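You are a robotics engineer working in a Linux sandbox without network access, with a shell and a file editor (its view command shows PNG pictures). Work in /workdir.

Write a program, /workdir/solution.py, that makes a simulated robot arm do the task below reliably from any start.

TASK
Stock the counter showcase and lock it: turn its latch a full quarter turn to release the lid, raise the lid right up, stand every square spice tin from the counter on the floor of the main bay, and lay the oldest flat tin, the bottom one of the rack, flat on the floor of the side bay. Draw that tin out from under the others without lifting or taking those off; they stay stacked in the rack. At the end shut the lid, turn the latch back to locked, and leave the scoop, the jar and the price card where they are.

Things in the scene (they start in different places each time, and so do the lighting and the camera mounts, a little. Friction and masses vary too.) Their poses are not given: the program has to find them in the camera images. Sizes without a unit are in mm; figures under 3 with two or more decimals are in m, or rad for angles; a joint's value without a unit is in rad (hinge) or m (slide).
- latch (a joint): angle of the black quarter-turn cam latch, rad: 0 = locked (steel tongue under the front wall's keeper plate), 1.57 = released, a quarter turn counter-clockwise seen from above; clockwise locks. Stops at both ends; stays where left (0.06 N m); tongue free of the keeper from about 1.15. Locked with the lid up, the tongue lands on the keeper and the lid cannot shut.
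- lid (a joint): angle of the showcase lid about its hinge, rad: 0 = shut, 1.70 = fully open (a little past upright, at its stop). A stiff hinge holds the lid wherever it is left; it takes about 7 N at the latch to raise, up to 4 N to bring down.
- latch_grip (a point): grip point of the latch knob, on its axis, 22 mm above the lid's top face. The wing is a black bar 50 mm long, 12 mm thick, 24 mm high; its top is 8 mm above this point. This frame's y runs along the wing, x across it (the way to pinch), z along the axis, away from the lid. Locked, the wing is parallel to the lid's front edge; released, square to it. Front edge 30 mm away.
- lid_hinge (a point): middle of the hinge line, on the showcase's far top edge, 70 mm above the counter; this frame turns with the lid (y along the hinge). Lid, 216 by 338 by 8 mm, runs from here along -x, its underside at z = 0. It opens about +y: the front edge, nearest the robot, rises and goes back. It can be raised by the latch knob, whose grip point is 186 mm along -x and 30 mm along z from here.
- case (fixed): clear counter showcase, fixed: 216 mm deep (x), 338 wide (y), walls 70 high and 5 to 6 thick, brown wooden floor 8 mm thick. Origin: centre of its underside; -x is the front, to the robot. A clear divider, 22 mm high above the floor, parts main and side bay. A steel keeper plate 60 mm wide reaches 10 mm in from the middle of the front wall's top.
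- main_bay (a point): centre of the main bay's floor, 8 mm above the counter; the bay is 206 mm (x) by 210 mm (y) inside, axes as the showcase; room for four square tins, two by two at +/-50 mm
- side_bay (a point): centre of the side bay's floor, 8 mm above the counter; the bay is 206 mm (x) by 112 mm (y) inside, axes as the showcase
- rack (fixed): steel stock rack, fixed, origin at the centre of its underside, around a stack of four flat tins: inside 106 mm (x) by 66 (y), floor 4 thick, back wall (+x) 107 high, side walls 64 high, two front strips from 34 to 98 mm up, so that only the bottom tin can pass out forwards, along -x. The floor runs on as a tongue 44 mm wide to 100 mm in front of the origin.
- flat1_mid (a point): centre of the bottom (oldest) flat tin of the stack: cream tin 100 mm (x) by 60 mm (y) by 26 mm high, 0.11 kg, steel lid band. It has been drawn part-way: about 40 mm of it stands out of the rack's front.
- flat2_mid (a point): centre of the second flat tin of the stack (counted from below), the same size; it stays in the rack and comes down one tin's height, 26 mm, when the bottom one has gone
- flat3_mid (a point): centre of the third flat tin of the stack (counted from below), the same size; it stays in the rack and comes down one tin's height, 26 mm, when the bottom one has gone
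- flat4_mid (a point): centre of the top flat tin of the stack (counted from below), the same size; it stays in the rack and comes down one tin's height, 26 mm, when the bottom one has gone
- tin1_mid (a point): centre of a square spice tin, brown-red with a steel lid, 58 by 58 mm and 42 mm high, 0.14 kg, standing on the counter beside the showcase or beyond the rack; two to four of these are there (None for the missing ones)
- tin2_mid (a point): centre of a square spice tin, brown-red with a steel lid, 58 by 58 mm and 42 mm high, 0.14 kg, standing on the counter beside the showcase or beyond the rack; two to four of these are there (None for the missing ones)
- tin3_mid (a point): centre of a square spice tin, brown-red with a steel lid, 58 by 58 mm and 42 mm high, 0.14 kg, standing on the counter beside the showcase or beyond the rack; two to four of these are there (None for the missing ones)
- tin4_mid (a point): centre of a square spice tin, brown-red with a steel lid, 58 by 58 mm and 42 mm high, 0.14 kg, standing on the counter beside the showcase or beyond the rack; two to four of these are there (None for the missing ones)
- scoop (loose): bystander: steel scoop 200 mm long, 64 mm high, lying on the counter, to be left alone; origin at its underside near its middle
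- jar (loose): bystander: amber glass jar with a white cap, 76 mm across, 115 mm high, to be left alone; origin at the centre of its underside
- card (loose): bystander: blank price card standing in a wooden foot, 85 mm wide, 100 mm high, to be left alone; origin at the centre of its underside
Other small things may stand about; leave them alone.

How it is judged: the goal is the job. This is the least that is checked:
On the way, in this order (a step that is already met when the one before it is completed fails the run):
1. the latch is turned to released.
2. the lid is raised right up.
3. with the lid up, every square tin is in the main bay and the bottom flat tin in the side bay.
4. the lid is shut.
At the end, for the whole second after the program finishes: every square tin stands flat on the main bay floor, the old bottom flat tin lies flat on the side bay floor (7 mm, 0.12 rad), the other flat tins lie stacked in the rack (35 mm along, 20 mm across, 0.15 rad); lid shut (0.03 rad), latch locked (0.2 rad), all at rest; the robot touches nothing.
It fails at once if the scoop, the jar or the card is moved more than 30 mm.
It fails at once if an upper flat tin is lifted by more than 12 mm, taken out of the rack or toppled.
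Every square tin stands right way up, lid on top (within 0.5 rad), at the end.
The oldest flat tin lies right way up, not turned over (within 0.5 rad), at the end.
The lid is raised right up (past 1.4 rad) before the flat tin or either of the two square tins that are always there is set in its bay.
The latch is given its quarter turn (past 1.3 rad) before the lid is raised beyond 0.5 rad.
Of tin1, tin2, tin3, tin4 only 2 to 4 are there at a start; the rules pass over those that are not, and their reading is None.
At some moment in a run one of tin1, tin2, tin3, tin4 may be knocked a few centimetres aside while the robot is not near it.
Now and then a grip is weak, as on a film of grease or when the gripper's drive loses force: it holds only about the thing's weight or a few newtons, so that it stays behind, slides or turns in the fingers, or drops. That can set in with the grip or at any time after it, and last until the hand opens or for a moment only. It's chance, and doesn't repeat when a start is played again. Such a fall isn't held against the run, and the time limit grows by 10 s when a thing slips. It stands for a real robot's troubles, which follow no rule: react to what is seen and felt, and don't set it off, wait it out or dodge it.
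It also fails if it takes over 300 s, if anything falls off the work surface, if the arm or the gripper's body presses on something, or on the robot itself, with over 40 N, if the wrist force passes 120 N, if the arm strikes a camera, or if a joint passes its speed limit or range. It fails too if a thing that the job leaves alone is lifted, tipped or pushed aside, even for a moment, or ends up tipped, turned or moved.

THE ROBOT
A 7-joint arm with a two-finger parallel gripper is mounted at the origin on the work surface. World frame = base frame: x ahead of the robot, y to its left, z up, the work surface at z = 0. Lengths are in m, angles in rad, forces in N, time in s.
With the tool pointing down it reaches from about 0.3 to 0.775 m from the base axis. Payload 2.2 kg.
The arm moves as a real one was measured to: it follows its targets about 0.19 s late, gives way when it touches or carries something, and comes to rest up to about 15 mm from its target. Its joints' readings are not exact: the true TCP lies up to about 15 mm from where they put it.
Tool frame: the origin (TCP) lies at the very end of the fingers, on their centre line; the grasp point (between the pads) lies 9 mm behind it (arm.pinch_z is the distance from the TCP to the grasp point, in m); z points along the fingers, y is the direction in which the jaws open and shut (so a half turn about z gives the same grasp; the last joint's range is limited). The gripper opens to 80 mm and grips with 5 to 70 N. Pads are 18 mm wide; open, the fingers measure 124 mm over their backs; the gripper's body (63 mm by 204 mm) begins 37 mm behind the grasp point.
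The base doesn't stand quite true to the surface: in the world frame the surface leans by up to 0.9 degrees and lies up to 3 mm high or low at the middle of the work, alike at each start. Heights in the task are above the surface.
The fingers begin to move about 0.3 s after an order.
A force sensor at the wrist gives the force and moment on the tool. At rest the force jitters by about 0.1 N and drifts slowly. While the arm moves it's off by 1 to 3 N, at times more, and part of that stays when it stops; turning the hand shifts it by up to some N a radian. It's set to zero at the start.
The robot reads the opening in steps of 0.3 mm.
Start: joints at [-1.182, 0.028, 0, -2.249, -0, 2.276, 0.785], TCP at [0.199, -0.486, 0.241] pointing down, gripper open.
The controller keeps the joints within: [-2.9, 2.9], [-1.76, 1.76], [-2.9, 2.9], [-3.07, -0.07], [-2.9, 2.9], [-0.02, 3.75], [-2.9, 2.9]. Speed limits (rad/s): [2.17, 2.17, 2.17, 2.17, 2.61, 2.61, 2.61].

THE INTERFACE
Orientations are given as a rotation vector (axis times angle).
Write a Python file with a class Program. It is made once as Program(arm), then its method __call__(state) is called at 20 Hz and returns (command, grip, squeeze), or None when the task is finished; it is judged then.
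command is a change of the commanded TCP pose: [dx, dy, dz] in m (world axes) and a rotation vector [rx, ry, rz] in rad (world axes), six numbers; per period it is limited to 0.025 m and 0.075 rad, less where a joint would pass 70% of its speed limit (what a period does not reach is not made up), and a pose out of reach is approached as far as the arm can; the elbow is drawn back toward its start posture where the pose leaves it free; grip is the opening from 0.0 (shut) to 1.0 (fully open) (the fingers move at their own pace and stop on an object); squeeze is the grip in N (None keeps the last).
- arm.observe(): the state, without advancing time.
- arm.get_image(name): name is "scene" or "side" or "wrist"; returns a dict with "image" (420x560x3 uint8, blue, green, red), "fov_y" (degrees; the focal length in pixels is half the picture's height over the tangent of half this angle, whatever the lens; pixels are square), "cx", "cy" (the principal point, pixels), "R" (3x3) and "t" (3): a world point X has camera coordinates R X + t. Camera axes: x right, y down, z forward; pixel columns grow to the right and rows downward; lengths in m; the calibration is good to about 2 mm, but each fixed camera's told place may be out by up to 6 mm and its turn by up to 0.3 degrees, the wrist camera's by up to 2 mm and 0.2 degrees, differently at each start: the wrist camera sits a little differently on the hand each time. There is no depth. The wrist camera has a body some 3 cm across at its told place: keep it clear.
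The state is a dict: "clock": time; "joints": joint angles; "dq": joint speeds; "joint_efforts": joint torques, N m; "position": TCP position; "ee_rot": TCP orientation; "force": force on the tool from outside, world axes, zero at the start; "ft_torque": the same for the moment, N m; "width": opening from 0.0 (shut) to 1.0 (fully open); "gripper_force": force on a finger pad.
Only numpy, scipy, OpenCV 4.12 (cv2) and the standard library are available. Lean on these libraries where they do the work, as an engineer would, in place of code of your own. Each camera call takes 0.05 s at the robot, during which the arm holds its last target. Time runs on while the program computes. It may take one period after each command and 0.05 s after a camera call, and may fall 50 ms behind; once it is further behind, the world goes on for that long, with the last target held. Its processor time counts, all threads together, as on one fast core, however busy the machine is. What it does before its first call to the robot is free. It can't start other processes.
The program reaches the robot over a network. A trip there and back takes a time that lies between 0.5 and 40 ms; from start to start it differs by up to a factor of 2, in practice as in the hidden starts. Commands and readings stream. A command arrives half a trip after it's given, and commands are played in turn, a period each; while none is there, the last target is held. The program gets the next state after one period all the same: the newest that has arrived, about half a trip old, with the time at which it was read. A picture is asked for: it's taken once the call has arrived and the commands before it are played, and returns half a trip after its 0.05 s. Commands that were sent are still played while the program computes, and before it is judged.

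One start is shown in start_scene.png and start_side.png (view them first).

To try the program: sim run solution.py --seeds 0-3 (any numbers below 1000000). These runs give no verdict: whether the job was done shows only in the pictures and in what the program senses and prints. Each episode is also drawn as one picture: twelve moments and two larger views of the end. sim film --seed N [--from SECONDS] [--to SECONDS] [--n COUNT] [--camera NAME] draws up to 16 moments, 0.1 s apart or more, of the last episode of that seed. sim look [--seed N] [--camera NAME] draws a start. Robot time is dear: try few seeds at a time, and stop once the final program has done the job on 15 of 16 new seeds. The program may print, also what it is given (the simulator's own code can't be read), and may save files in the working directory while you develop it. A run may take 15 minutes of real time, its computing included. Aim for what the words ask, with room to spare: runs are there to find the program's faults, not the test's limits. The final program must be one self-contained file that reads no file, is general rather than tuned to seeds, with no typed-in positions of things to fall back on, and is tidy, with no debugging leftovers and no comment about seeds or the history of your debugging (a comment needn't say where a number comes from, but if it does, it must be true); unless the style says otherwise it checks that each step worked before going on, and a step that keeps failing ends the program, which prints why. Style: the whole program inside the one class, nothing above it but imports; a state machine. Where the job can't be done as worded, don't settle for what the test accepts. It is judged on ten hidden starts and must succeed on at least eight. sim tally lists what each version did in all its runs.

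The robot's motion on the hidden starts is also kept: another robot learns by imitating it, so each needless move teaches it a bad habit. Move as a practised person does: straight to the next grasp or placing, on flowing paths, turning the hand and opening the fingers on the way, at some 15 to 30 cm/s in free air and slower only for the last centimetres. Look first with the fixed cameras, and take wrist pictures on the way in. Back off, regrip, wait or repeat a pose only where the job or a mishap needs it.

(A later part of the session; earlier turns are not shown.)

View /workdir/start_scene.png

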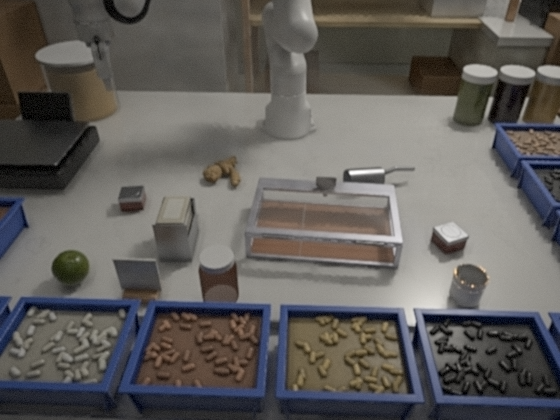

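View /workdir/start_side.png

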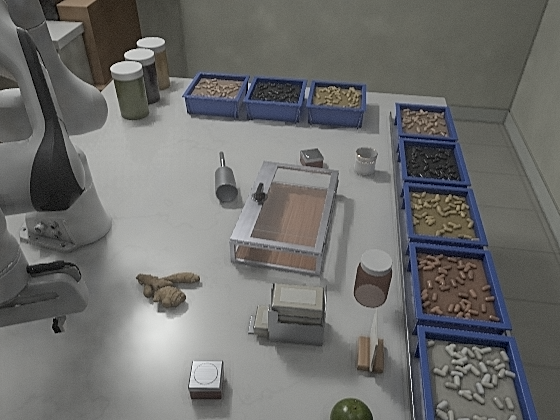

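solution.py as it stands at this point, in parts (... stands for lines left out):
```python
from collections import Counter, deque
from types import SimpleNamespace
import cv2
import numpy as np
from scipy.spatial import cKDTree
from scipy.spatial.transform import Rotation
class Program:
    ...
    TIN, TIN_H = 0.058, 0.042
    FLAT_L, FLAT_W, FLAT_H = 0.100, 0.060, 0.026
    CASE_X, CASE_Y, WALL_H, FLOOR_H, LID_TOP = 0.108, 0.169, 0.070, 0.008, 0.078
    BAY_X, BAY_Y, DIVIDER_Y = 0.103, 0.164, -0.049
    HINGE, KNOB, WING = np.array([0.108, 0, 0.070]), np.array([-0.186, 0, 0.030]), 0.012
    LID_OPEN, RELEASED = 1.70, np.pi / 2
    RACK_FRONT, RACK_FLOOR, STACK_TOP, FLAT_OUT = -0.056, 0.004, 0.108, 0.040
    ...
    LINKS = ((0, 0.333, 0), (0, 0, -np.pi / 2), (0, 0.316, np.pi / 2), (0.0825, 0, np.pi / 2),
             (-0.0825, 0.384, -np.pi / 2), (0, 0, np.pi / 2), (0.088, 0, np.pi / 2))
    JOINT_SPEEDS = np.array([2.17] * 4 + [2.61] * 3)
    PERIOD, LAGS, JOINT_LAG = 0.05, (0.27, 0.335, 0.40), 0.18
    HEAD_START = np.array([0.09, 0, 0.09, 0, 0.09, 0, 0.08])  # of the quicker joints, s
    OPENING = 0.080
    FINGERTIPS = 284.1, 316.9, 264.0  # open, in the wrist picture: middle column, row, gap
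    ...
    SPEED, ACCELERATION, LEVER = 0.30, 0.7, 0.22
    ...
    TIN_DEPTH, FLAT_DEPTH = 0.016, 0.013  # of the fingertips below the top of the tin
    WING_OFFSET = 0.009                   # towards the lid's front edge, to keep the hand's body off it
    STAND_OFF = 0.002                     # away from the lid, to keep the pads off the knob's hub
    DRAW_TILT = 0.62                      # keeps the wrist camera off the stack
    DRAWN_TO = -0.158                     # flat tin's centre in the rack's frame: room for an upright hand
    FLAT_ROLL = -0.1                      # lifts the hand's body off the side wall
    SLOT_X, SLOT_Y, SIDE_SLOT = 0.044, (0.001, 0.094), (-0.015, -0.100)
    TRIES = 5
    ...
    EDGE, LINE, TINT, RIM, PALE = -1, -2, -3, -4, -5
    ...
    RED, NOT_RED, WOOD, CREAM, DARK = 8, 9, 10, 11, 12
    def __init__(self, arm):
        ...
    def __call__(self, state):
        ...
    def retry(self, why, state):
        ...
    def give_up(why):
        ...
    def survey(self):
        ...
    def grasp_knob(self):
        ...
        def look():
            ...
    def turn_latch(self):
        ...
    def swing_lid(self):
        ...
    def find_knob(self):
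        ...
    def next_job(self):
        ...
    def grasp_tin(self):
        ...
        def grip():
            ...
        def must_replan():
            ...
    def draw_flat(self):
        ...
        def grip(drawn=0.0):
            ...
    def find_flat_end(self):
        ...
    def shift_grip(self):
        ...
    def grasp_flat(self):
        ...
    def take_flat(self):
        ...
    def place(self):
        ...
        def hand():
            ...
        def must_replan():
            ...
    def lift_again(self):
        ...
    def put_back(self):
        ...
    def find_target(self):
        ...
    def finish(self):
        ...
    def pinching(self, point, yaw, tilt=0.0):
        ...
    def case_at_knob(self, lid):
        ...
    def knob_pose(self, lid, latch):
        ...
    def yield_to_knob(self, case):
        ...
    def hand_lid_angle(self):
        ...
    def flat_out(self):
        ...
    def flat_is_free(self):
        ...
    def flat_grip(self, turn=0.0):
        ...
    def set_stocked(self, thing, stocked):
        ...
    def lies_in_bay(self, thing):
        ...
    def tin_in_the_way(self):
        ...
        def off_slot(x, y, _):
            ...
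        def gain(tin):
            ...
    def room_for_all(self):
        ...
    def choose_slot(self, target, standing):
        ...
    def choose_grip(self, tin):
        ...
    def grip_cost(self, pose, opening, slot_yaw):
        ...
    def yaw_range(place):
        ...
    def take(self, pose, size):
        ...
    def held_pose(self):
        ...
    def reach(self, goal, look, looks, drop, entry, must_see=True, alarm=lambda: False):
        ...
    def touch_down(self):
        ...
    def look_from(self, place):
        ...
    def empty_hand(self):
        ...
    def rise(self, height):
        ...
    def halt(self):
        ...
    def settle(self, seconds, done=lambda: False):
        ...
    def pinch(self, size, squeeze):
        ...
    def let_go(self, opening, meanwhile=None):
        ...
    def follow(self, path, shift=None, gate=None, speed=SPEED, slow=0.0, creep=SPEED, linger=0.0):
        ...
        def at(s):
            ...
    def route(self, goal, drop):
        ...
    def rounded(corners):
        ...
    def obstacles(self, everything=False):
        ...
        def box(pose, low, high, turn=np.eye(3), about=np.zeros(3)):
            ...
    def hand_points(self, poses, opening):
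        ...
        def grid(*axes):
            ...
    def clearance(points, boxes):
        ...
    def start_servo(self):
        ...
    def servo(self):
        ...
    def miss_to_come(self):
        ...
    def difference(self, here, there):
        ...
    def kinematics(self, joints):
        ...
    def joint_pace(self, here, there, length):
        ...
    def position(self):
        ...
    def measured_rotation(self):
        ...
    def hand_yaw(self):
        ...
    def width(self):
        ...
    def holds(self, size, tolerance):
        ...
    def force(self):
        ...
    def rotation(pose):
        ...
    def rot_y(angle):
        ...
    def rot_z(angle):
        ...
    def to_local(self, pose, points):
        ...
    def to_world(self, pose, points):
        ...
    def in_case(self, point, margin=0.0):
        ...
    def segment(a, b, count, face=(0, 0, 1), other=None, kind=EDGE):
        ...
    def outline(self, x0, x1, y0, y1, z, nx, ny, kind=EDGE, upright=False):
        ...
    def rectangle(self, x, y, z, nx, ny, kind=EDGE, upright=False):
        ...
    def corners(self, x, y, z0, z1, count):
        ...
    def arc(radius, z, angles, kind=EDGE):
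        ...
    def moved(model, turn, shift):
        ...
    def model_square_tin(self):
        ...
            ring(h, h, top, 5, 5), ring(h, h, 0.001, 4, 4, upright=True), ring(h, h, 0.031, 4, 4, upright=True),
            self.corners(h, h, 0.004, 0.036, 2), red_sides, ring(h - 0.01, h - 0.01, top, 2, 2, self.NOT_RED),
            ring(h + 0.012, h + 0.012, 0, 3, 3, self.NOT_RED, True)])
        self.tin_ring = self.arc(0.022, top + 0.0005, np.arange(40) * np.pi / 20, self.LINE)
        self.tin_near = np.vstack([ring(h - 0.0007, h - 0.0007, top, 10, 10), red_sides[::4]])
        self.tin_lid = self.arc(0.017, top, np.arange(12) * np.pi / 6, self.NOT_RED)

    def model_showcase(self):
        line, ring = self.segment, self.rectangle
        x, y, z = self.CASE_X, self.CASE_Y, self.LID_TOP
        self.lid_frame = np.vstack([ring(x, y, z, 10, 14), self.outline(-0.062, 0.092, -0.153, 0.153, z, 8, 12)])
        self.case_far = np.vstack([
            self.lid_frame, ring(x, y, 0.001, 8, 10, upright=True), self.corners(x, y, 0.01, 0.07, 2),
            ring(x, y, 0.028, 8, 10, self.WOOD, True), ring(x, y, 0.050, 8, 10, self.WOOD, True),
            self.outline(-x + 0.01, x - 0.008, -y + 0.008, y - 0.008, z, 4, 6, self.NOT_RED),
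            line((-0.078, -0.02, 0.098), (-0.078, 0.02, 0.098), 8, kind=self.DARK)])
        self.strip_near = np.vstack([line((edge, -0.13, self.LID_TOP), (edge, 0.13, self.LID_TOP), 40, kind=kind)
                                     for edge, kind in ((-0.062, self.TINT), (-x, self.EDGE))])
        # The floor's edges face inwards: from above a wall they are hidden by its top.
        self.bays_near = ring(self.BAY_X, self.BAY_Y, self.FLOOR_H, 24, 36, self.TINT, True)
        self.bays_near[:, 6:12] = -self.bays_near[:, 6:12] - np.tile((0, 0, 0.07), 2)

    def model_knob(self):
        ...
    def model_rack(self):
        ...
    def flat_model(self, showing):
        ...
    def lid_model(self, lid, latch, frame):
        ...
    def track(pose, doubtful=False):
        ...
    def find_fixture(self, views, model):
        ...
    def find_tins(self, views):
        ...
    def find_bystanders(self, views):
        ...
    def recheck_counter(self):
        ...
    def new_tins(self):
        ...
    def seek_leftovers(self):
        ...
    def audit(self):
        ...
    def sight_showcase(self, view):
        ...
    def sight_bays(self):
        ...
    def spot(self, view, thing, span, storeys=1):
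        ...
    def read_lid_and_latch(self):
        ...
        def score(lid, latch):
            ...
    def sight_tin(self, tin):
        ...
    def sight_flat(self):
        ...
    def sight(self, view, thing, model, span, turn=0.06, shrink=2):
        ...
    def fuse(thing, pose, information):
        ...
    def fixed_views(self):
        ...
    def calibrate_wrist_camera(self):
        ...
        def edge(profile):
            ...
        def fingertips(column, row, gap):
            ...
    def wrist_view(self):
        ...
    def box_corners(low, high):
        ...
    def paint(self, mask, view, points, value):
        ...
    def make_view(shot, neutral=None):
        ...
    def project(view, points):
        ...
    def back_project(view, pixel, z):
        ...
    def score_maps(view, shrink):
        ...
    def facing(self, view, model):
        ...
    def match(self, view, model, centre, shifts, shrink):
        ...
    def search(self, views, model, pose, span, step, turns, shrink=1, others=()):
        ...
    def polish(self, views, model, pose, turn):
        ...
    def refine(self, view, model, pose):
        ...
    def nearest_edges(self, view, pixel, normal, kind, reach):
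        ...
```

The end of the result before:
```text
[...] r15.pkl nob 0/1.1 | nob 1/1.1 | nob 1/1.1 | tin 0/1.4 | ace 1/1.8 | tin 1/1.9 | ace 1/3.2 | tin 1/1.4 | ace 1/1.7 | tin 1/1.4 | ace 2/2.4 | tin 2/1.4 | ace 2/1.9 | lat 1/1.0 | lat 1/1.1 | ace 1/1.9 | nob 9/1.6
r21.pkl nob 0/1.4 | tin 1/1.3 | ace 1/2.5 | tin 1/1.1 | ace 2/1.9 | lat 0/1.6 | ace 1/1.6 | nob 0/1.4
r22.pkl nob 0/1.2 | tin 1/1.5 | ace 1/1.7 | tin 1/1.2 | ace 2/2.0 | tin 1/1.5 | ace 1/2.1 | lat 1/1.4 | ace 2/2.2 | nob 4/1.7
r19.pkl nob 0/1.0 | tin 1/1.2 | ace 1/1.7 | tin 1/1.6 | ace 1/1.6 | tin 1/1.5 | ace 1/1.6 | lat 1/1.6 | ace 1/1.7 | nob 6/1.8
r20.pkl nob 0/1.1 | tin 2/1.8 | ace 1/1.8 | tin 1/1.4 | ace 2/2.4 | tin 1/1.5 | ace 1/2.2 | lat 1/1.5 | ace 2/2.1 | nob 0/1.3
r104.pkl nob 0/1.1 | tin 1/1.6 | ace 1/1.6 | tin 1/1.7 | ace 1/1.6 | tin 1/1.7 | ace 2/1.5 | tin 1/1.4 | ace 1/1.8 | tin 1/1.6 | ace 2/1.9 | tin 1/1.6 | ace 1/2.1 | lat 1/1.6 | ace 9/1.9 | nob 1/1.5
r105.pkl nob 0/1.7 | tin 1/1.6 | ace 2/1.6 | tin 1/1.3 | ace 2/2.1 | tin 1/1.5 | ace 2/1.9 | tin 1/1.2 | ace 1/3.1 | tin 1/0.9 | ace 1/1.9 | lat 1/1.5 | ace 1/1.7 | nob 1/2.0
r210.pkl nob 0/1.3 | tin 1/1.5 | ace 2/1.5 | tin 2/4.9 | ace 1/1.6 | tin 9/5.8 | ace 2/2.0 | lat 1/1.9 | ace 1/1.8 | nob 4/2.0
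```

```bash
cd /workdir/dev && cat fits.py ov.py; grep -n "def sight_bays" -A75 ../solution.py; grep -n "def sight(" -A45 ../solution.py
```

```text
from u import *
import sys
np.set_printoptions(precision=1,suppress=True,linewidth=220,floatmode='fixed')
for s in sys.argv[1:]:
  L=pickle.load(open('/workdir/data/r%s.pkl'%s,'rb'))
  for i,m,p0,(p,I,q),h in L['fits']:
    t,n,c,name,st,*_=L['pics'][i]
    print(s,i,'%.1f %-10s n%3d'%(t,name,len(m)),'tcp',st['position']*1000,'fit',p*1000,'from',(p0-p)*1000,'sd',np.sqrt(np.diag(np.linalg.inv(I+np.eye(4))))*1000,'%.2f'%q)
  print({k:getattr(v,'pose',v)*1000 for k,v in L['final'].items() if v is not None and not isinstance(v,list)})
  print('cpu',[(round(k['st']['clock'],1),round(k['cpu'],2)) for k in L['ticks'] if k['cpu']>.1])
from u import *
import sys
sys.path.insert(0,'..')
from solution import Program
p=Program(None)
def overlay(c,m,pose,h=None,k=1.5):
    v=p.make_view(c);im=cv2.convertScaleAbs(zoom(c['image'],0,0,560,420,k),alpha=1.3)
    if h is not None:
        cs,_=cv2.findContours(h,cv2.RETR_LIST,cv2.CHAIN_APPROX_SIMPLE);cv2.polylines(im,[(x*k).astype(int) for x in cs],True,(255,100,0))
    m,px,_=p.facing(v,p.moved(m,p.rot_z(pose[3]),pose[:3]))
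    for q,r in zip(px,m):
        if abs(q).max()<2000: cv2.circle(im,tuple(np.rint((q+.5)*k-.5).astype(int)),1,(0,255,0) if r[12]<0 else (255,0,255),-1)
    return im
def sheet(ims,n=2,name='a'):
    while len(ims)%n: ims.append(ims[0]*0)
    cv2.imwrite('/workdir/pics/%s.png'%name,np.vstack([np.hstack(ims[i:i+n]) for i in range(0,len(ims),n)]))
if __name__=='__main__':
    ims=[]
    for a in sys.argv[1:]:
        s,idx=a.split(':');L=pickle.load(open('/workdir/data/r%s.pkl'%s,'rb'))
        for i in map(int,idx.split(',')):
            f=[x for x in L['fits'] if x[0]==i];c=L['pics'][i][2]
            k=1.5 if len(' '.join(sys.argv).replace(',',' ').split())<=7 else 1
            im=overlay(c,f[-1][1],f[-1][3][0],f[-1][4],k) if f else zoom(c['image'],0,0,560,420,k)
            cv2.putText(im,'%s:%d %s %.1f'%(s,i,L['pics'][i][3],L['pics'][i][0]),(5,15),0,.5,(0,255,255));ims.append(im)
    sheet(ims,2 if k>1 else 3)
1091:    def sight_bays(self):
1092-        """See where the slot is, and move it if a tin in the main bay has been knocked aside."""
1093-        view = self.wrist_view()
1094-        seen = self.sight_showcase(view)
1095-        for tin in self.stocked if self.target is not self.flat else ():
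1096-            _, score = self.search([view], self.tin_near, tin.pose, (0.006, 0.006, 0.004), 0.002, [0], 2)
1097-            if score < 0.6 and self.spot(view, tin, 0.07):
1098-                self.slot = self.choose_slot(self.target, self.stocked)
1099-        return seen
1100-
1101-    def spot(self, view, thing, span, storeys=1):
1102-        """Look for a tin, right way up at any yaw, within `span` of where it was; whether it was found."""
1103-        model, turns = (self.flat_near, 20) if thing is self.flat else (self.tin_near, 10)
1104-        turns = (np.arange(turns) - turns / 2) * np.pi / 20
1105-        floor = self.case.pose[2] + self.FLOOR_H * self.in_case(thing.pose)
1106-        for storey in range(storeys):
1107-            others = [self.rack] + [tin.pose for tin in self.tins + self.stocked if tin is not thing and not storey]
1108-            start = np.r_[thing.pose[:2], floor + storey * self.TIN_H, thing.pose[3]]
1109-            pose, _ = self.search([view], model, start, (span, span, 0), 0.004, turns, 2, others)
1110-            pose, score = self.search([view], model, pose, (0.008, 0.008, 0.01), 0.002, (-0.07, 0, 0.07), 2)
1111-            lid_up = thing is self.flat or self.match(view, self.tin_lid, pose[:3], np.zeros((1, 3)), 2)[0] > 0.7
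1112-            fitted, _, found = self.refine(view, model if thing is self.flat else self.tin_ring, pose)
1113-            if lid_up and (score > 0.58 and found > 0.42 or score > 0.82 and thing is not self.flat):
1114-                thing.pose, thing.doubtful = fitted if found > 0.6 else pose, False
1115-                return True
1116-        return False
1117-
1118-    def read_lid_and_latch(self):
1119-        """Both angles, from a wrist picture taken above the knob."""
1120-        view = self.wrist_view()
1121-
1122-        def score(lid, latch):
1123-            model = self.lid_model(lid, latch, self.lid_frame)
1124-            return self.search([view], model, self.case_at_knob(lid), (0.006, 0.008, 0), 0.002, [0], 2)[1]
1125-
1126-        angles = np.linspace(0, self.LID_OPEN, 69)
1127-        below_hand = [a for a in angles if self.knob_pose(a, self.latch)[2] < self.position()[2] - 0.02]
1128-        lid = max(below_hand, key=lambda a: score(a, self.latch), default=self.lid)
1129-        if abs(lid - self.lid) > 0.1:
1130-            self.stand_off = self.STAND_OFF
1131-        self.lid = 0.0 if lid < 0.06 else self.LID_OPEN if lid > self.LID_OPEN - 0.07 else lid
1132-        if self.lid < 0.2:
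1133-            self.latch = max(np.linspace(0, self.RELEASED, 21), key=lambda a: score(self.lid, a))
1134-
1135-    def sight_tin(self, tin):
1136-        """The lid's outline gives the tin's yaw, and the ring on it the position."""
1137-        view, turns = self.wrist_view(), np.arange(-2, 3) * 0.07
1138-        pose, score = self.search([view], self.tin_near, tin.pose, (0.018, 0.018, 0.009), 0.003, turns, 2)
1139-        if score < 0.58:
1140-            others = [other.pose for other in self.tins + self.stocked if other is not tin]
1141-            turns = np.arange(-5, 5) * np.pi / 20
1142-            pose, _ = self.search([view], self.tin_near, tin.pose, (0.08, 0.08, 0), 0.004, turns, 2, others)
1143-            pose, score = self.search([view], self.tin_near, pose, (0.008, 0.008, 0.01), 0.002, (-0.07, 0, 0.07), 2)
1144-            if score < 0.55:
1145-                return False
1146-            tin.spread = np.diag([0.05, 0.05, 0.008, 0.8]) ** 2
1147-        pose, outline, found = self.refine(view, self.tin_near, pose)
1148-        ring_pose, ring, ring_found = self.refine(view, self.tin_ring, pose)
1149-        if ring_found > 0.45:
1150-            self.fuse(tin, ring_pose, ring + np.diag([0, 0, 0, outline[3, 3]]))
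1151-        elif found > 0.4:
1152-            self.fuse(tin, pose, outline / 9)
1153-        return ring_found > 0.45 or found > 0.4
1154-
1155-    def sight_flat(self):
1156-        """What shows of the flat tin gives its place; while the stack rests on it, the top tin gives its height."""
1157-        view, showing = self.wrist_view(), self.RACK_FRONT - self.flat_out() + self.FLAT_L / 2
1158-        seen = self.sight(view, self.flat, self.flat_model(showing), (0.018, 0.018, 0.009))
1159-        if seen and showing < self.FLAT_L / 2:
1160-            above = np.array([0, 0, 3 * self.FLAT_H, 0])
1161-            top = self.track(np.r_[self.to_world(self.flat.pose, (self.FLAT_OUT, 0, 0)), self.flat.pose[3]] + above)
1162-            if self.sight(view, top, self.flat_near, (0.008, 0.008, 0.008), 0.03):
1163-                self.fuse(self.flat, top.pose - above, np.diag([0, 0, 1 / top.spread[2, 2], 0]))
1164-        return seen
1165-
1166-    def sight(self, view, thing, model, span, turn=0.06, shrink=2):
1166:    def sight(self, view, thing, model, span, turn=0.06, shrink=2):
1167-        """Correct a tracked pose from a wrist picture; whether the thing was seen."""
1168-        turns = np.unique([-turn, 0, turn])
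1169-        pose, _ = self.search([view], model, thing.pose, span, np.clip(max(span) / 6, 0.002, 0.003), turns, shrink)
1170-        pose, _ = self.search([view], model, pose, (0.002, 0.002, 0.002 * bool(span[2])), 0.001, turns / 3, 2)
1171-        pose, information, found = self.refine(view, model, pose)
1172-        if found > 0.25:
1173-            self.fuse(thing, pose, information)
1174-        return found > 0.25
1175-
1176-    @staticmethod
1177-    def fuse(thing, pose, information):
1178-        """Kalman update. The joint readings' error drifts from one picture to the next."""
1179-        spread = thing.spread + np.diag([0.0015, 0.0015, 0.0012, 0.004]) ** 2
1180-        noise = np.linalg.inv(information / 2 + np.eye(4)) + np.diag([0.0005, 0.0005, 0.0005, 0.003]) ** 2
1181-        gain = spread @ np.linalg.inv(spread + noise)
1182-        thing.pose, thing.spread = thing.pose + gain @ (pose - thing.pose), spread - gain @ spread
1183-
1184-    # ------------------------------------------------------- picture matching
1185-
1186-    def fixed_views(self):
1187-        return [self.make_view(shot) for shot in [self.arm.get_image(name) for name in ("scene", "side")]]
1188-
1189-    def calibrate_wrist_camera(self):
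1190-        """The counter's colour, and the camera's offset from its told place, by where it sees the fingertips."""
1191-        def edge(profile):
1192-            rise = np.maximum(np.diff(profile), 0)
1193-            peak = np.clip(rise.argmax(), 2, len(rise) - 3)
1194-            return peak + 0.5 + np.average(np.arange(-2, 3), weights=rise[peak - 2:peak + 3] ** 2 + 1e-12)
1195-
1196-        def fingertips(column, row, gap):
1197-            return np.array([column - shot["cx"], row - shot["cy"], view.focal]) * self.OPENING / gap
1198-
1199-        shot = self.arm.get_image("wrist")
1200-        view = self.make_view(shot)
1201-        light = view.pixels[..., 0]
1202-        row = 300 + np.mean([edge(-light[300:336, first:first + 16].mean(1)) for first in (118, 426)])
1203-        band = light[round(row) + 3:round(row) + 11].mean(0)
1204-        left, right = 138 + edge(band[138:168]), 394 + edge(-band[394:424])
1205-        shift = fingertips(*self.FINGERTIPS) - fingertips((left + right) / 2, row, right - left)
1206-        self.mount = shift if np.linalg.norm(shift) < 0.004 else np.zeros(3)
1207-        self.neutral = view.typical
1208-
1209-    def wrist_view(self):
1210-        """A wrist picture, with the fingers and their load marked as hiding what is behind."""
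1211-        shot = self.arm.get_image("wrist")
```

```bash
cd /workdir/dev && python3 fits.py 210 | cut -c1-200; grep -n "def sight_showcase" -A22 ../solution.py
```

```text
210 3 3.0 grasp_knob n216 tcp [435.9  82.3 196.6] fit [546.7 110.1   5.4  33.7] from [ 0.5  2.5 -4.4  4.1] sd [0.1 0.4 0.6 1.4] 0.54
210 4 3.2 grasp_knob n216 tcp [446.5 110.6 174.9] fit [547.0 111.1   4.0  33.8] from [-0.3  0.1  1.3 -0.1] sd [0.1 0.3 0.5 1.3] 0.52
210 6 11.7 grasp_tin  n 48 tcp [453.0 349.0 177.3] fit [448.8 388.5   8.3   3.8] from [-0.9 -1.0 -4.0 18.6] sd [0.2 0.2 1.0 8.4] 0.61
210 6 11.7 grasp_tin  n 40 tcp [453.0 349.0 177.3] fit [448.7 387.6   7.6   3.8] from [0.2 0.9 0.7 0.0] sd [   0.3    0.3    1.5 1000.0] 0.41
210 7 12.0 grasp_tin  n 48 tcp [431.2 382.8 135.1] fit [449.3 388.4   7.2  -2.6] from [ -0.6   0.2   0.4 -10.8] sd [0.1 0.3 0.6 6.9] 0.76
210 7 12.0 grasp_tin  n 40 tcp [431.2 382.8 135.1] fit [448.8 388.9   8.1  -2.6] from [ 0.4 -0.6 -0.9  0.0] sd [   0.1    0.3    0.8 1000.0] 0.71
210 8 14.8 place      n120 tcp [514.1 304.5 126.6] fit [530.0  93.9   6.2  33.8] from [0.0 0.0 0.0 0.0] sd [1000.0 1000.0 1000.0 1000.0] 0.00
210 9 15.6 place      n120 tcp [575.3 212.7 141.3] fit [555.9 122.7   5.7  45.7] from [  1.1  -0.8   0.5 -11.9] sd [540.9 281.3 792.6   3.8] 0.83
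210 11 19.1 grasp_tin  n 48 tcp [583.7 305.7 141.4] fit [589.3 399.0  12.1 505.4] from [-0.2  1.4 -1.2 37.5] sd [0.3 0.2 0.6 6.4] 0.74
210 11 19.1 grasp_tin  n 40 tcp [583.7 305.7 141.4] fit [588.8 398.4  13.0 505.4] from [ 0.5  0.6 -0.8 -0.0] sd [   0.5    0.4    1.2 1000.0] 0.34
210 12 19.6 grasp_tin  n 48 tcp [584.0 384.9 140.5] fit [591.1 398.1   8.4 485.6] from [-1.7  1.1  3.4 12.2] sd [0.3 0.3 0.8 8.4] 0.58
210 12 19.6 grasp_tin  n 40 tcp [584.0 384.9 140.5] fit [590.5 399.1  10.8 485.6] from [ 0.6 -1.0 -2.5  0.0] sd [   0.3    0.3    0.9 1000.0] 0.61
210 13 22.7 place      n120 tcp [504.0 295.7 134.6] fit [553.1 127.2   8.0  38.7] from [0.0 0.0 0.0 0.0] sd [1000.0 1000.0 1000.0 1000.0] 0.00
210 14 23.4 place      n120 tcp [505.3 228.7 142.2] fit [548.1 107.2   8.0  38.7] from [0.0 0.0 0.0 0.0] sd [1000.0 1000.0 1000.0 1000.0] 0.00
210 16 28.0 grasp_tin  n 48 tcp [ 578.3 -279.4  150.9] fit [ 597.7 -401.2   12.8 1393.3] from [  0.6   1.0   1.7 -42.2] sd [0.2 0.4 0.7 6.7] 0.76
210 16 28.0 grasp_tin  n 40 tcp [ 578.3 -279.4  150.9] fit [ 596.5 -401.1   12.0 1393.3] from [ 1.2 -0.1  0.8  0.0] sd [   0.4    0.7    1.4 1000.0] 0.35
210 17 28.4 grasp_tin  n 48 tcp [ 591.3 -365.5  133.8] fit [ 593.8 -402.5    8.3 1394.0] from [ -2.1  -1.7  -4.6 -11.0] sd [0.3 0.2 0.7 7.5] 0.68
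210 17 28.4 grasp_tin  n 40 tcp [ 591.3 -365.5  133.8] fit [ 592.0 -403.7    5.6 1394.0] from [1.7 1.2 2.7 0.0] sd [   0.5    0.3    1.2 1000.0] 0.36
210 18 32.4 place      n120 tcp [518.9  57.9 184.8] fit [547.8 109.1   9.6  23.5] from [ 0.3 -0.9 -1.1 15.2] sd [0.6 0.2 0.4 2.9] 0.83
210 19 32.8 place      n120 tcp [507.8 105.4 145.5] fit [549.3 109.7  10.0  31.2] from [-0.8  0.6 -0.3 -0.0] sd [0.3 0.2 0.3 1.9] 0.67
210 19 32.8 place      n 40 tcp [507.8 105.4 145.5] fit [ 595.7  218.2   13.4 3200.3] from [-1.9  1.5 -5.5 -0.0] sd [   0.2    1.1    2.1 1000.0] 0.80
210 20 37.3 draw_flat  n 55 tcp [ 488.2 -152.8  128.2] fit [ 551.9 -228.7   10.5  106.4] from [ -0.3  -1.2   0.7 -83.4] sd [ 0.3  1.1  2.9 16.2] 0.21
210 21 37.7 draw_flat  n 55 tcp [ 506.6 -198.5  111.8] fit [ 548.8 -228.7   19.6   30.8] from [ 0.8 -1.3 -4.4 -7.9] sd [ 0.2  0.4  1.3 10.8] 0.41
210 21 37.7 draw_flat  n154 tcp [ 506.6 -198.5  111.8] fit [ 587.4 -229.7   90.0    5.2] from [ 0.2 -1.1 -0.5  1.5] sd [0.1 0.1 0.3 2.9] 0.39
210 22 41.3 draw_flat  n154 tcp [ 384.9 -233.9   17.0] fit [ 424.1 -232.0    4.0   28.2] from [-0.3 -0.2 -0.7 -5.7] sd [0.1 0.0 0.1 1.9] 0.63
210 23 43.9 place      n120 tcp [456.8 -74.6 138.5] fit [545.8 107.2  11.2  31.2] from [0.0 0.0 0.0 0.0] sd [1000.0 1000.0 1000.0 1000.0] 0.00
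210 24 44.4 place      n120 tcp [516.6  -5.0 133.1] fit [548.6 110.5  10.7  31.2] from [-0.3 -0.8  0.5  0.0] sd [550.6 258.5 793.6   7.7] 0.93
210 27 48.2 grasp_knob n120 tcp [567.7  42.6 255.9] fit [547.0 101.0   4.7  20.9] from [ 3.0  0.6  4.7 10.4] sd [0.4 0.2 0.5 2.2] 0.68
210 27 48.2 grasp_knob n154 tcp [567.7  42.6 255.9] fit [548.1   4.9  21.9  14.0] from [-0.9 -0.4 -2.1 18.4] sd [0.4 0.2 1.0 5.7] 0.62
210 27 48.2 grasp_knob n 40 tcp [567.7  42.6 255.9] fit [515.6  98.6  36.3  32.7] from [ -5.1   1.6 -18.5   0.0] sd [   1.5    0.6    3.3 1000.0] 0.34
210 27 48.2 grasp_knob n 40 tcp [567.7  42.6 255.9] fit [519.2 197.0  37.7  13.1] from [ -4.3   8.5 -15.9  -0.0] sd [   1.4    1.5    3.0 1000.0] 0.34
210 27 48.2 grasp_knob n 40 tcp [567.7  42.6 255.9] fit [ 600.2  235.2   13.3 3200.3] from [ 1.7 -5.4  6.4  0.0] sd [   0.6    1.9    3.2 1000.0] 0.41
{'case': array([547.5, 101.2,   5.8,  25.6]), 'case_shut': array([543.1, 110.2,   4.3,  33.8]), 'case_open': array([545.0, 101.4,  10.4,  33.8]), 'rack': array([ 582.6, -220.0,    0.0,   22.9]), 'flat
cpu [(0.0, 0.39), (46.6, 0.28)]
1083:    def sight_showcase(self, view):
1084-        """Correct the showcase's pose by its floor's edges, and the poses of the tins in it along with it."""
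1085-        was, self.case.spread = self.case.pose, np.diag([0.007, 0.007, 0.001, 0.003]) ** 2
1086-        seen = self.sight(view, self.case, self.bays_near, (0.015, 0.015, 0), 0)
1087-        for tin in self.stocked:
1088-            tin.pose = tin.pose + (self.case.pose - was) * (1, 1, 0, 0)
1089-        return seen
1090-
1091-    def sight_bays(self):
1092-        """See where the slot is, and move it if a tin in the main bay has been knocked aside."""
1093-        view = self.wrist_view()
1094-        seen = self.sight_showcase(view)
1095-        for tin in self.stocked if self.target is not self.flat else ():
1096-            _, score = self.search([view], self.tin_near, tin.pose, (0.006, 0.006, 0.004), 0.002, [0], 2)
1097-            if score < 0.6 and self.spot(view, tin, 0.07):
1098-                self.slot = self.choose_slot(self.target, self.stocked)
1099-        return seen
1100-
1101-    def spot(self, view, thing, span, storeys=1):
1102-        """Look for a tin, right way up at any yaw, within `span` of where it was; whether it was found."""
1103-        model, turns = (self.flat_near, 20) if thing is self.flat else (self.tin_near, 10)
1104-        turns = (np.arange(turns) - turns / 2) * np.pi / 20
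1105-        floor = self.case.pose[2] + self.FLOOR_H * self.in_case(thing.pose)
```

```bash
cd /workdir/dev && python3 ov.py 210:8,9,13,14; grep -n "def model_showcase" -A48 ../solution.py; sed -n 1209,1374p ../solution.py
```

View /workdir/pics/a.png

```text
931:    def model_showcase(self):
932-        line, ring = self.segment, self.rectangle
933-        x, y, z = self.CASE_X, self.CASE_Y, self.LID_TOP
934-        self.lid_frame = np.vstack([ring(x, y, z, 10, 14), self.outline(-0.062, 0.092, -0.153, 0.153, z, 8, 12)])
935-        self.case_far = np.vstack([
936-            self.lid_frame, ring(x, y, 0.001, 8, 10, upright=True), self.corners(x, y, 0.01, 0.07, 2),
937-            ring(x, y, 0.028, 8, 10, self.WOOD, True), ring(x, y, 0.050, 8, 10, self.WOOD, True),
938-            self.outline(-x + 0.01, x - 0.008, -y + 0.008, y - 0.008, z, 4, 6, self.NOT_RED),
939-            line((-0.078, -0.02, 0.098), (-0.078, 0.02, 0.098), 8, kind=self.DARK)])
940-        self.strip_near = np.vstack([line((edge, -0.13, self.LID_TOP), (edge, 0.13, self.LID_TOP), 40, kind=kind)
941-                                     for edge, kind in ((-0.062, self.TINT), (-x, self.EDGE))])
942-        # The floor's edges face inwards: from above a wall they are hidden by its top.
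943-        self.bays_near = ring(self.BAY_X, self.BAY_Y, self.FLOOR_H, 24, 36, self.TINT, True)
944-        self.bays_near[:, 6:12] = -self.bays_near[:, 6:12] - np.tile((0, 0, 0.07), 2)
945-
946-    def model_knob(self):
947-        line, arc = self.segment, self.arc
948-        flanks = np.r_[np.linspace(-0.9, 0.9, 10), np.pi + np.linspace(-0.9, 0.9, 10)]
949-        parts = [arc(0.0148, -0.016, flanks, self.RIM), arc(0.021, -0.019, flanks), arc(0.011, -0.016, flanks, self.DARK)]
950-        for end in (-1, 1):
951-            y = end * 0.025
952-            for z, up in ((0.0075, 1), (-0.016, -1)):
953-                parts.append(line((-0.004, y, z), (0.004, y, z), 4, (0, end, 0), (0, 0, up), self.RIM))
954-                parts += [line((x, y / 2, z), (x, y * 0.96, z), 4, (np.sign(x), 0, 0), (0, 0, up), self.RIM)
955-                          for x in (-0.006, 0.006)]
956-            parts += [line((x, y, -0.014), (x, y, 0.006), 4, (np.sign(x), 0, 0), (0, end, 0), self.RIM)
957-                      for x in (-0.006, 0.006)]
958-        self.knob_near = np.vstack(parts)
959-        # The glossy top looks dark only from above; on a raised lid it is the wing's end that does.
960-        self.wing_top = line((0, -0.022, 0.008), (0, 0.022, 0.008), 12, kind=self.DARK)
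961-        self.wing_end = np.vstack([line((0, 0.025, -0.013), (0, 0.025, 0.005), 10, (0, 1, 0), kind=self.DARK),
962-                                   line((-0.004, 0.025, 0.007), (0.004, 0.025, 0.007), 8, (0, 1, 0)),
963-                                   line((-0.004, -0.0245, 0.0075), (0.004, -0.0245, 0.0075), 8),
964-                                   arc(0.0148, -0.0135, -np.pi / 2 + np.r_[-1.2:-0.6:5j, 0.6:1.2:5j])])
965-
966-    def model_rack(self):
967-        line, ring = self.segment, self.rectangle
968-        a, b, z = self.FLAT_L / 2, self.FLAT_W / 2, self.STACK_TOP
969-        end, low, side = -a - self.FLAT_OUT, self.RACK_FLOOR + self.FLAT_H, (0, -1, 0)
970-        self.rack_far = np.vstack([
971-            ring(a, b, z, 8, 6), ring(0.035, 0.018, z, 5, 3), ring(0.043, 0.024, z, 6, 3, self.CREAM),
972-            ring(0.056, 0.036, 0.001, 8, 6, upright=True), self.corners(0.056, 0.036, 0.005, 0.064, 3),
973-            line((-0.04, -0.036, 0.064), (0.05, -0.036, 0.064), 6, side), line((end, -b, low), (end, b, low), 5, side),
974-            line((end, -b, low), (-0.06, -b, low), 3, side), line((end, b, low), (-0.07, b, low), 2, side)])
975-        self.flat_near = np.vstack([
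976-            ring(a - 0.0017, b - 0.0015, self.FLAT_H, 20, 12, self.PALE),
977-            ring(0.035, 0.018, self.FLAT_H, 20, 10, self.PALE), ring(0.042, 0.024, self.FLAT_H, 10, 5, self.CREAM)])
978-
979-    def flat_model(self, showing):
    def wrist_view(self):
        """A wrist picture, with the fingers and their load marked as hiding what is behind."""
        shot = self.arm.get_image("wrist")
        view = self.make_view({**shot, "t": shot["t"] - self.mount}, self.neutral)
        middle, gap = round(self.FINGERTIPS[0]), int(122 * min(self.width(), self.opening or 1) / self.OPENING) - 4
        for side in (-1, 1):
            finger = [(gap, 310), (gap + 70, 310), (gap + 110, 345), (gap + 200, 395), (gap + 200, 420), (gap, 420)]
            cv2.fillConvexPoly(view.hidden, np.array([(middle + side * u, v) for u, v in finger]), 1)
        if self.held:
            half = np.array(self.held.size) * (0.5, 0.5, 1) + 0.004
            load = self.held.offset + self.box_corners(-half, half * (1, 1, 0))
            self.paint(view.hidden, view, view.eye + self.measured_rotation().apply(load - (0.074, 0, -0.093)), 1)
        return view

    @staticmethod
    def box_corners(low, high):
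        return np.stack(np.meshgrid(*zip(low, high)), -1).reshape(-1, 3)

    def paint(self, mask, view, points, value):
        cv2.fillConvexPoly(mask, cv2.convexHull(self.project(view, points).astype(np.int32)), value)

    @staticmethod
    def make_view(shot, neutral=None):
        """A picture as log brightness, redness and yellowness, relative to the counter's, with its camera."""
        smooth = cv2.GaussianBlur(shot["image"].astype(np.float32), (0, 0), 0.8)
        mix = np.array([[0.25, 0.5, 0.25], [0, -1, 1], [-1, 1, 0]], np.float32)
        pixels = cv2.transform(cv2.log(smooth + 10), mix)
        typical = np.median(pixels[140:320:6, 100:400:6].reshape(-1, 3), axis=0)
        pixels -= typical if neutral is None else np.r_[typical[0], neutral[1:]]
        turn, shift = np.array(shot["R"]), np.array(shot["t"])
        focal = pixels.shape[0] / 2 / np.tan(np.radians(shot["fov_y"]) / 2)
        lens = np.array([[focal, 0, shot["cx"]], [0, focal, shot["cy"]], [0, 0, 1]])
        return SimpleNamespace(pixels=pixels, matrix=lens @ turn, eye=-turn.T @ shift, focal=focal, typical=typical,
                               hidden=np.zeros(pixels.shape[:2], np.uint8), maps={})

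    @staticmethod
    def project(view, points):
        p = (points - view.eye) @ view.matrix.T
        return p[..., :2] / np.maximum(p[..., 2:], 1e-3)

    @staticmethod
    def back_project(view, pixel, z):
        ray = np.linalg.solve(view.matrix, [*pixel, 1.0])
        return view.eye + ray * (z - view.eye[2]) / ray[2]

    @staticmethod
    def score_maps(view, shrink):
        """How well each pixel shows an edge in each of 8 directions, and each of the colours."""
        if shrink not in view.maps:
            pixels = cv2.resize(view.pixels, None, fx=1 / shrink, fy=1 / shrink, interpolation=cv2.INTER_AREA)
            weights, total = np.array([1, 2.5, 2.5], np.float32), np.ones((1, 3), np.float32)
            gx, gy = (cv2.Sobel(pixels, -1, i, 1 - i, scale=1 / 8) * weights for i in (1, 0))
            cos2, sin2, power = (cv2.transform(g, total) for g in (gx * gx - gy * gy, 2 * gx * gy, gx * gx + gy * gy))
            gain = np.sqrt(power) / (np.sqrt(power) + 0.025) / (power + 1e-9)
            cos2, sin2 = cos2 * gain, sin2 * gain
            maps = []
            for angle in np.arange(8) * np.pi / 4:
                along = np.maximum(cv2.addWeighted(cos2, np.cos(angle), sin2, np.sin(angle), 0), 0)
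                maps.append(cv2.blur(along * along, (3, 3)) * 1.6)
            light, red, yellow = cv2.split(pixels)
            maps += [np.clip(m, 0, 1) for m in (
                (red - yellow - 0.03) / 0.12, (0.13 - red) / 0.08, (red - 0.04) / 0.08,
                np.minimum(yellow / 0.04, (0.1 - np.abs(red)) / 0.04), (-light - 0.4) / 0.5)]
            maps = np.array(maps)
            hidden = view.hidden[::shrink, ::shrink] > 0
            hidden[[0, -1]] = hidden[:, [0, -1]] = True
            maps[:, hidden] = 0.2
            view.maps[shrink] = maps
        return view.maps[shrink]

    def facing(self, view, model):
        """The features of a placed model that face the camera, their pixels and edge normals."""
        ray = view.eye - model[:, :3]
        ray /= np.linalg.norm(ray, axis=1, keepdims=True)
        first, second = (ray * model[:, 6:9]).sum(1), (ray * model[:, 9:12]).sum(1)
        model = model[np.where(model[:, 12] == self.RIM, first * second < 0, np.maximum(first, second) > 0.15)]
        pixel = self.project(view, model[:, :3])
        along = self.project(view, model[:, :3] + 1e-3 * model[:, 3:6]) - pixel
        outward = self.project(view, model[:, :3] + 1e-3 * (model[:, 6:9] + model[:, 9:12])) - pixel
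        normal = np.c_[along[:, 1], -along[:, 0]] / (np.linalg.norm(along, axis=1, keepdims=True) + 1e-9)
        return model, pixel, normal * np.where((normal * outward).sum(1, keepdims=True) < 0, -1, 1)

    def match(self, view, model, centre, shifts, shrink):
        """Mean feature score of a turned model at centre + each of the shifts."""
        maps = self.score_maps(view, shrink)
        model, _, normal = self.facing(view, self.moved(model, np.eye(3), centre))
        if len(model) == 0:
            return np.zeros(len(shifts))
        direction = np.rint(np.arctan2(normal[:, 1], normal[:, 0]) * 8 / np.pi) % 8
        layer = np.where(model[:, 12] < 0, direction, model[:, 12]).astype(np.int32)
        a = ((model[:, :3] - view.eye) @ view.matrix.T).astype(np.float32)
        b = (shifts @ view.matrix.T).astype(np.float32)
        scale = 1 / (shrink * np.maximum(b[:, 2:] + a[:, 2], 1e-3))
        _, rows, cols = maps.shape
        u = np.clip((b[:, :1] + a[:, 0]) * scale + 0.5 / shrink, 0, cols - 1).astype(np.int32)
        v = np.clip((b[:, 1:2] + a[:, 1]) * scale + 0.5 / shrink, 0, rows - 1).astype(np.int32)
        return maps.take((layer * rows + v) * cols + u).mean(1)

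    def search(self, views, model, pose, span, step, turns, shrink=1, others=()):
        """Best pose on a grid round the given one, apart from where other things are, and its score."""
        axes = [np.arange(-round(s / step), round(s / step) + 1) * step for s in span]
        shifts = np.stack(np.meshgrid(*axes, indexing="ij"), -1).reshape(-1, 3)
        for other in others:
            shifts = shifts[np.hypot(*(pose[:2] + shifts[:, :2] - other[:2]).T) > 0.035]
        best, best_score = pose, -1.0
        for yaw in pose[3] + np.asarray(turns):
            turned = self.moved(model, self.rot_z(yaw), 0)
            score = np.mean([self.match(view, turned, pose[:3], shifts, shrink) for view in views], axis=0)
            if score.max() > best_score:
                best, best_score = np.r_[pose[:3] + shifts[score.argmax()], yaw], score.max()
        return best, best_score

    def polish(self, views, model, pose, turn):
        """Fit each fixed view on its own, as their calibrations differ; mean pose and each score."""
        fits, turns = [], np.linspace(-turn, turn, 7)
        for view in views:
            fit, _ = self.search([view], model, pose, (0.012, 0.012, 0), 0.003, turns)
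            fits.append(self.search([view], model, fit, (0.002, 0.002, 0), 0.001, turns / 4))
        poses, scores = (np.array(part) for part in zip(*fits))
        return np.average(poses, axis=0, weights=scores ** 3 + 1e-9), scores

    def refine(self, view, model, pose):
        """Pull a model's edges onto a picture's: pose, its information matrix, share of edges found."""
        model = model[model[:, 12] < 0]
        rows, cols = view.hidden.shape
        start, give = pose, np.diag(1 / np.array([0.02, 0.02, 0.02, 0.2]) ** 2)
        for reach in (6, 3.5, 2):
            seen, pixel, normal = self.facing(view, self.moved(model, self.rot_z(pose[3]), pose[:3]))
            u, v = np.clip(pixel, 0, (cols - 1, rows - 1)).astype(int).T
            keep = (view.hidden[v, u] == 0) & (u > 5) & (v > 5) & (u < cols - 6) & (v < rows - 6)
            if keep.sum() < 16:
                return start, np.zeros((4, 4)), 0.0
            seen, pixel, normal = seen[keep], pixel[keep], normal[keep]
            miss, strength = self.nearest_edges(view, pixel, normal, seen[:, 12:], reach)
            moves = [*np.eye(3), np.cross((0, 0, 1), seen[:, :3] - pose[:3])]
            nudged = np.array([self.project(view, seen[:, :3] + 1e-4 * move) for move in moves])
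            slopes = ((nudged - pixel) * normal).sum(2).T / 1e-4
            step = np.zeros(4)
            for scale in (1, 0.5, 0.3, 0.3):
                weight = strength / (1 + ((miss - slopes @ step) / (scale * reach)) ** 2)
                information = slopes.T * weight @ slopes
                step = np.linalg.solve(information + give, slopes.T @ (weight * miss) + give @ (start - pose))
            pose = pose + step
        return pose, information, weight.mean()

    def nearest_edges(self, view, pixel, normal, kind, reach):
        """How many pixels along its normal each feature's edge lies, and how clear it is, from 0 to 1."""
        steps = np.arange(-reach - 2, reach + 2.1, 0.5)
        across = pixel[:, None] + steps[:, None] * normal[:, None]
        along = np.c_[-normal[:, 1], normal[:, 0]][:, None]
        profile = sum(cv2.remap(view.pixels, (across + k * along).astype(np.float32), None, cv2.INTER_LINEAR)
                      for k in (-2, 0, 2)) / 3
        response = np.select(
            [kind == self.EDGE, kind == self.TINT, kind == self.RIM, kind == self.PALE],
            [np.linalg.norm((profile[:, 4:-2] - profile[:, 2:-4]) * (1, 2.5, 2.5), axis=2),
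             np.linalg.norm(profile[:, 6:, 1:] - profile[:, :-6, 1:], axis=2),
             np.maximum(profile[:, 4:-2, 0] - profile[:, 2:-4, 0], 0),
             np.maximum(profile[:, 1:-5, 0] - profile[:, 5:-1, 0], 0)],
            np.abs(profile[:, 6:, 0] + profile[:, :-6, 0] - 2 * profile[:, 3:-3, 0]))
        steps, inner = steps[3:-3], response[:, 1:-1]
        peaks = inner * (inner >= response[:, 2:]) * (inner >= response[:, :-2])
        ranked = peaks * np.exp(-0.5 * (steps[1:-1] / reach) ** 2)
        at, best = ranked.argmax(1) + 1, ranked.max(1)
        before, peak, after = (response[np.arange(len(at)), at + k] for k in (-1, 0, 1))
        miss = steps[at] + 0.5 * np.clip(0.5 * (after - before) / (2 * peak - before - after + 1e-6), -1, 1)
        return miss, best ** 2 / (best ** 2 + 0.015 ** 2)
```

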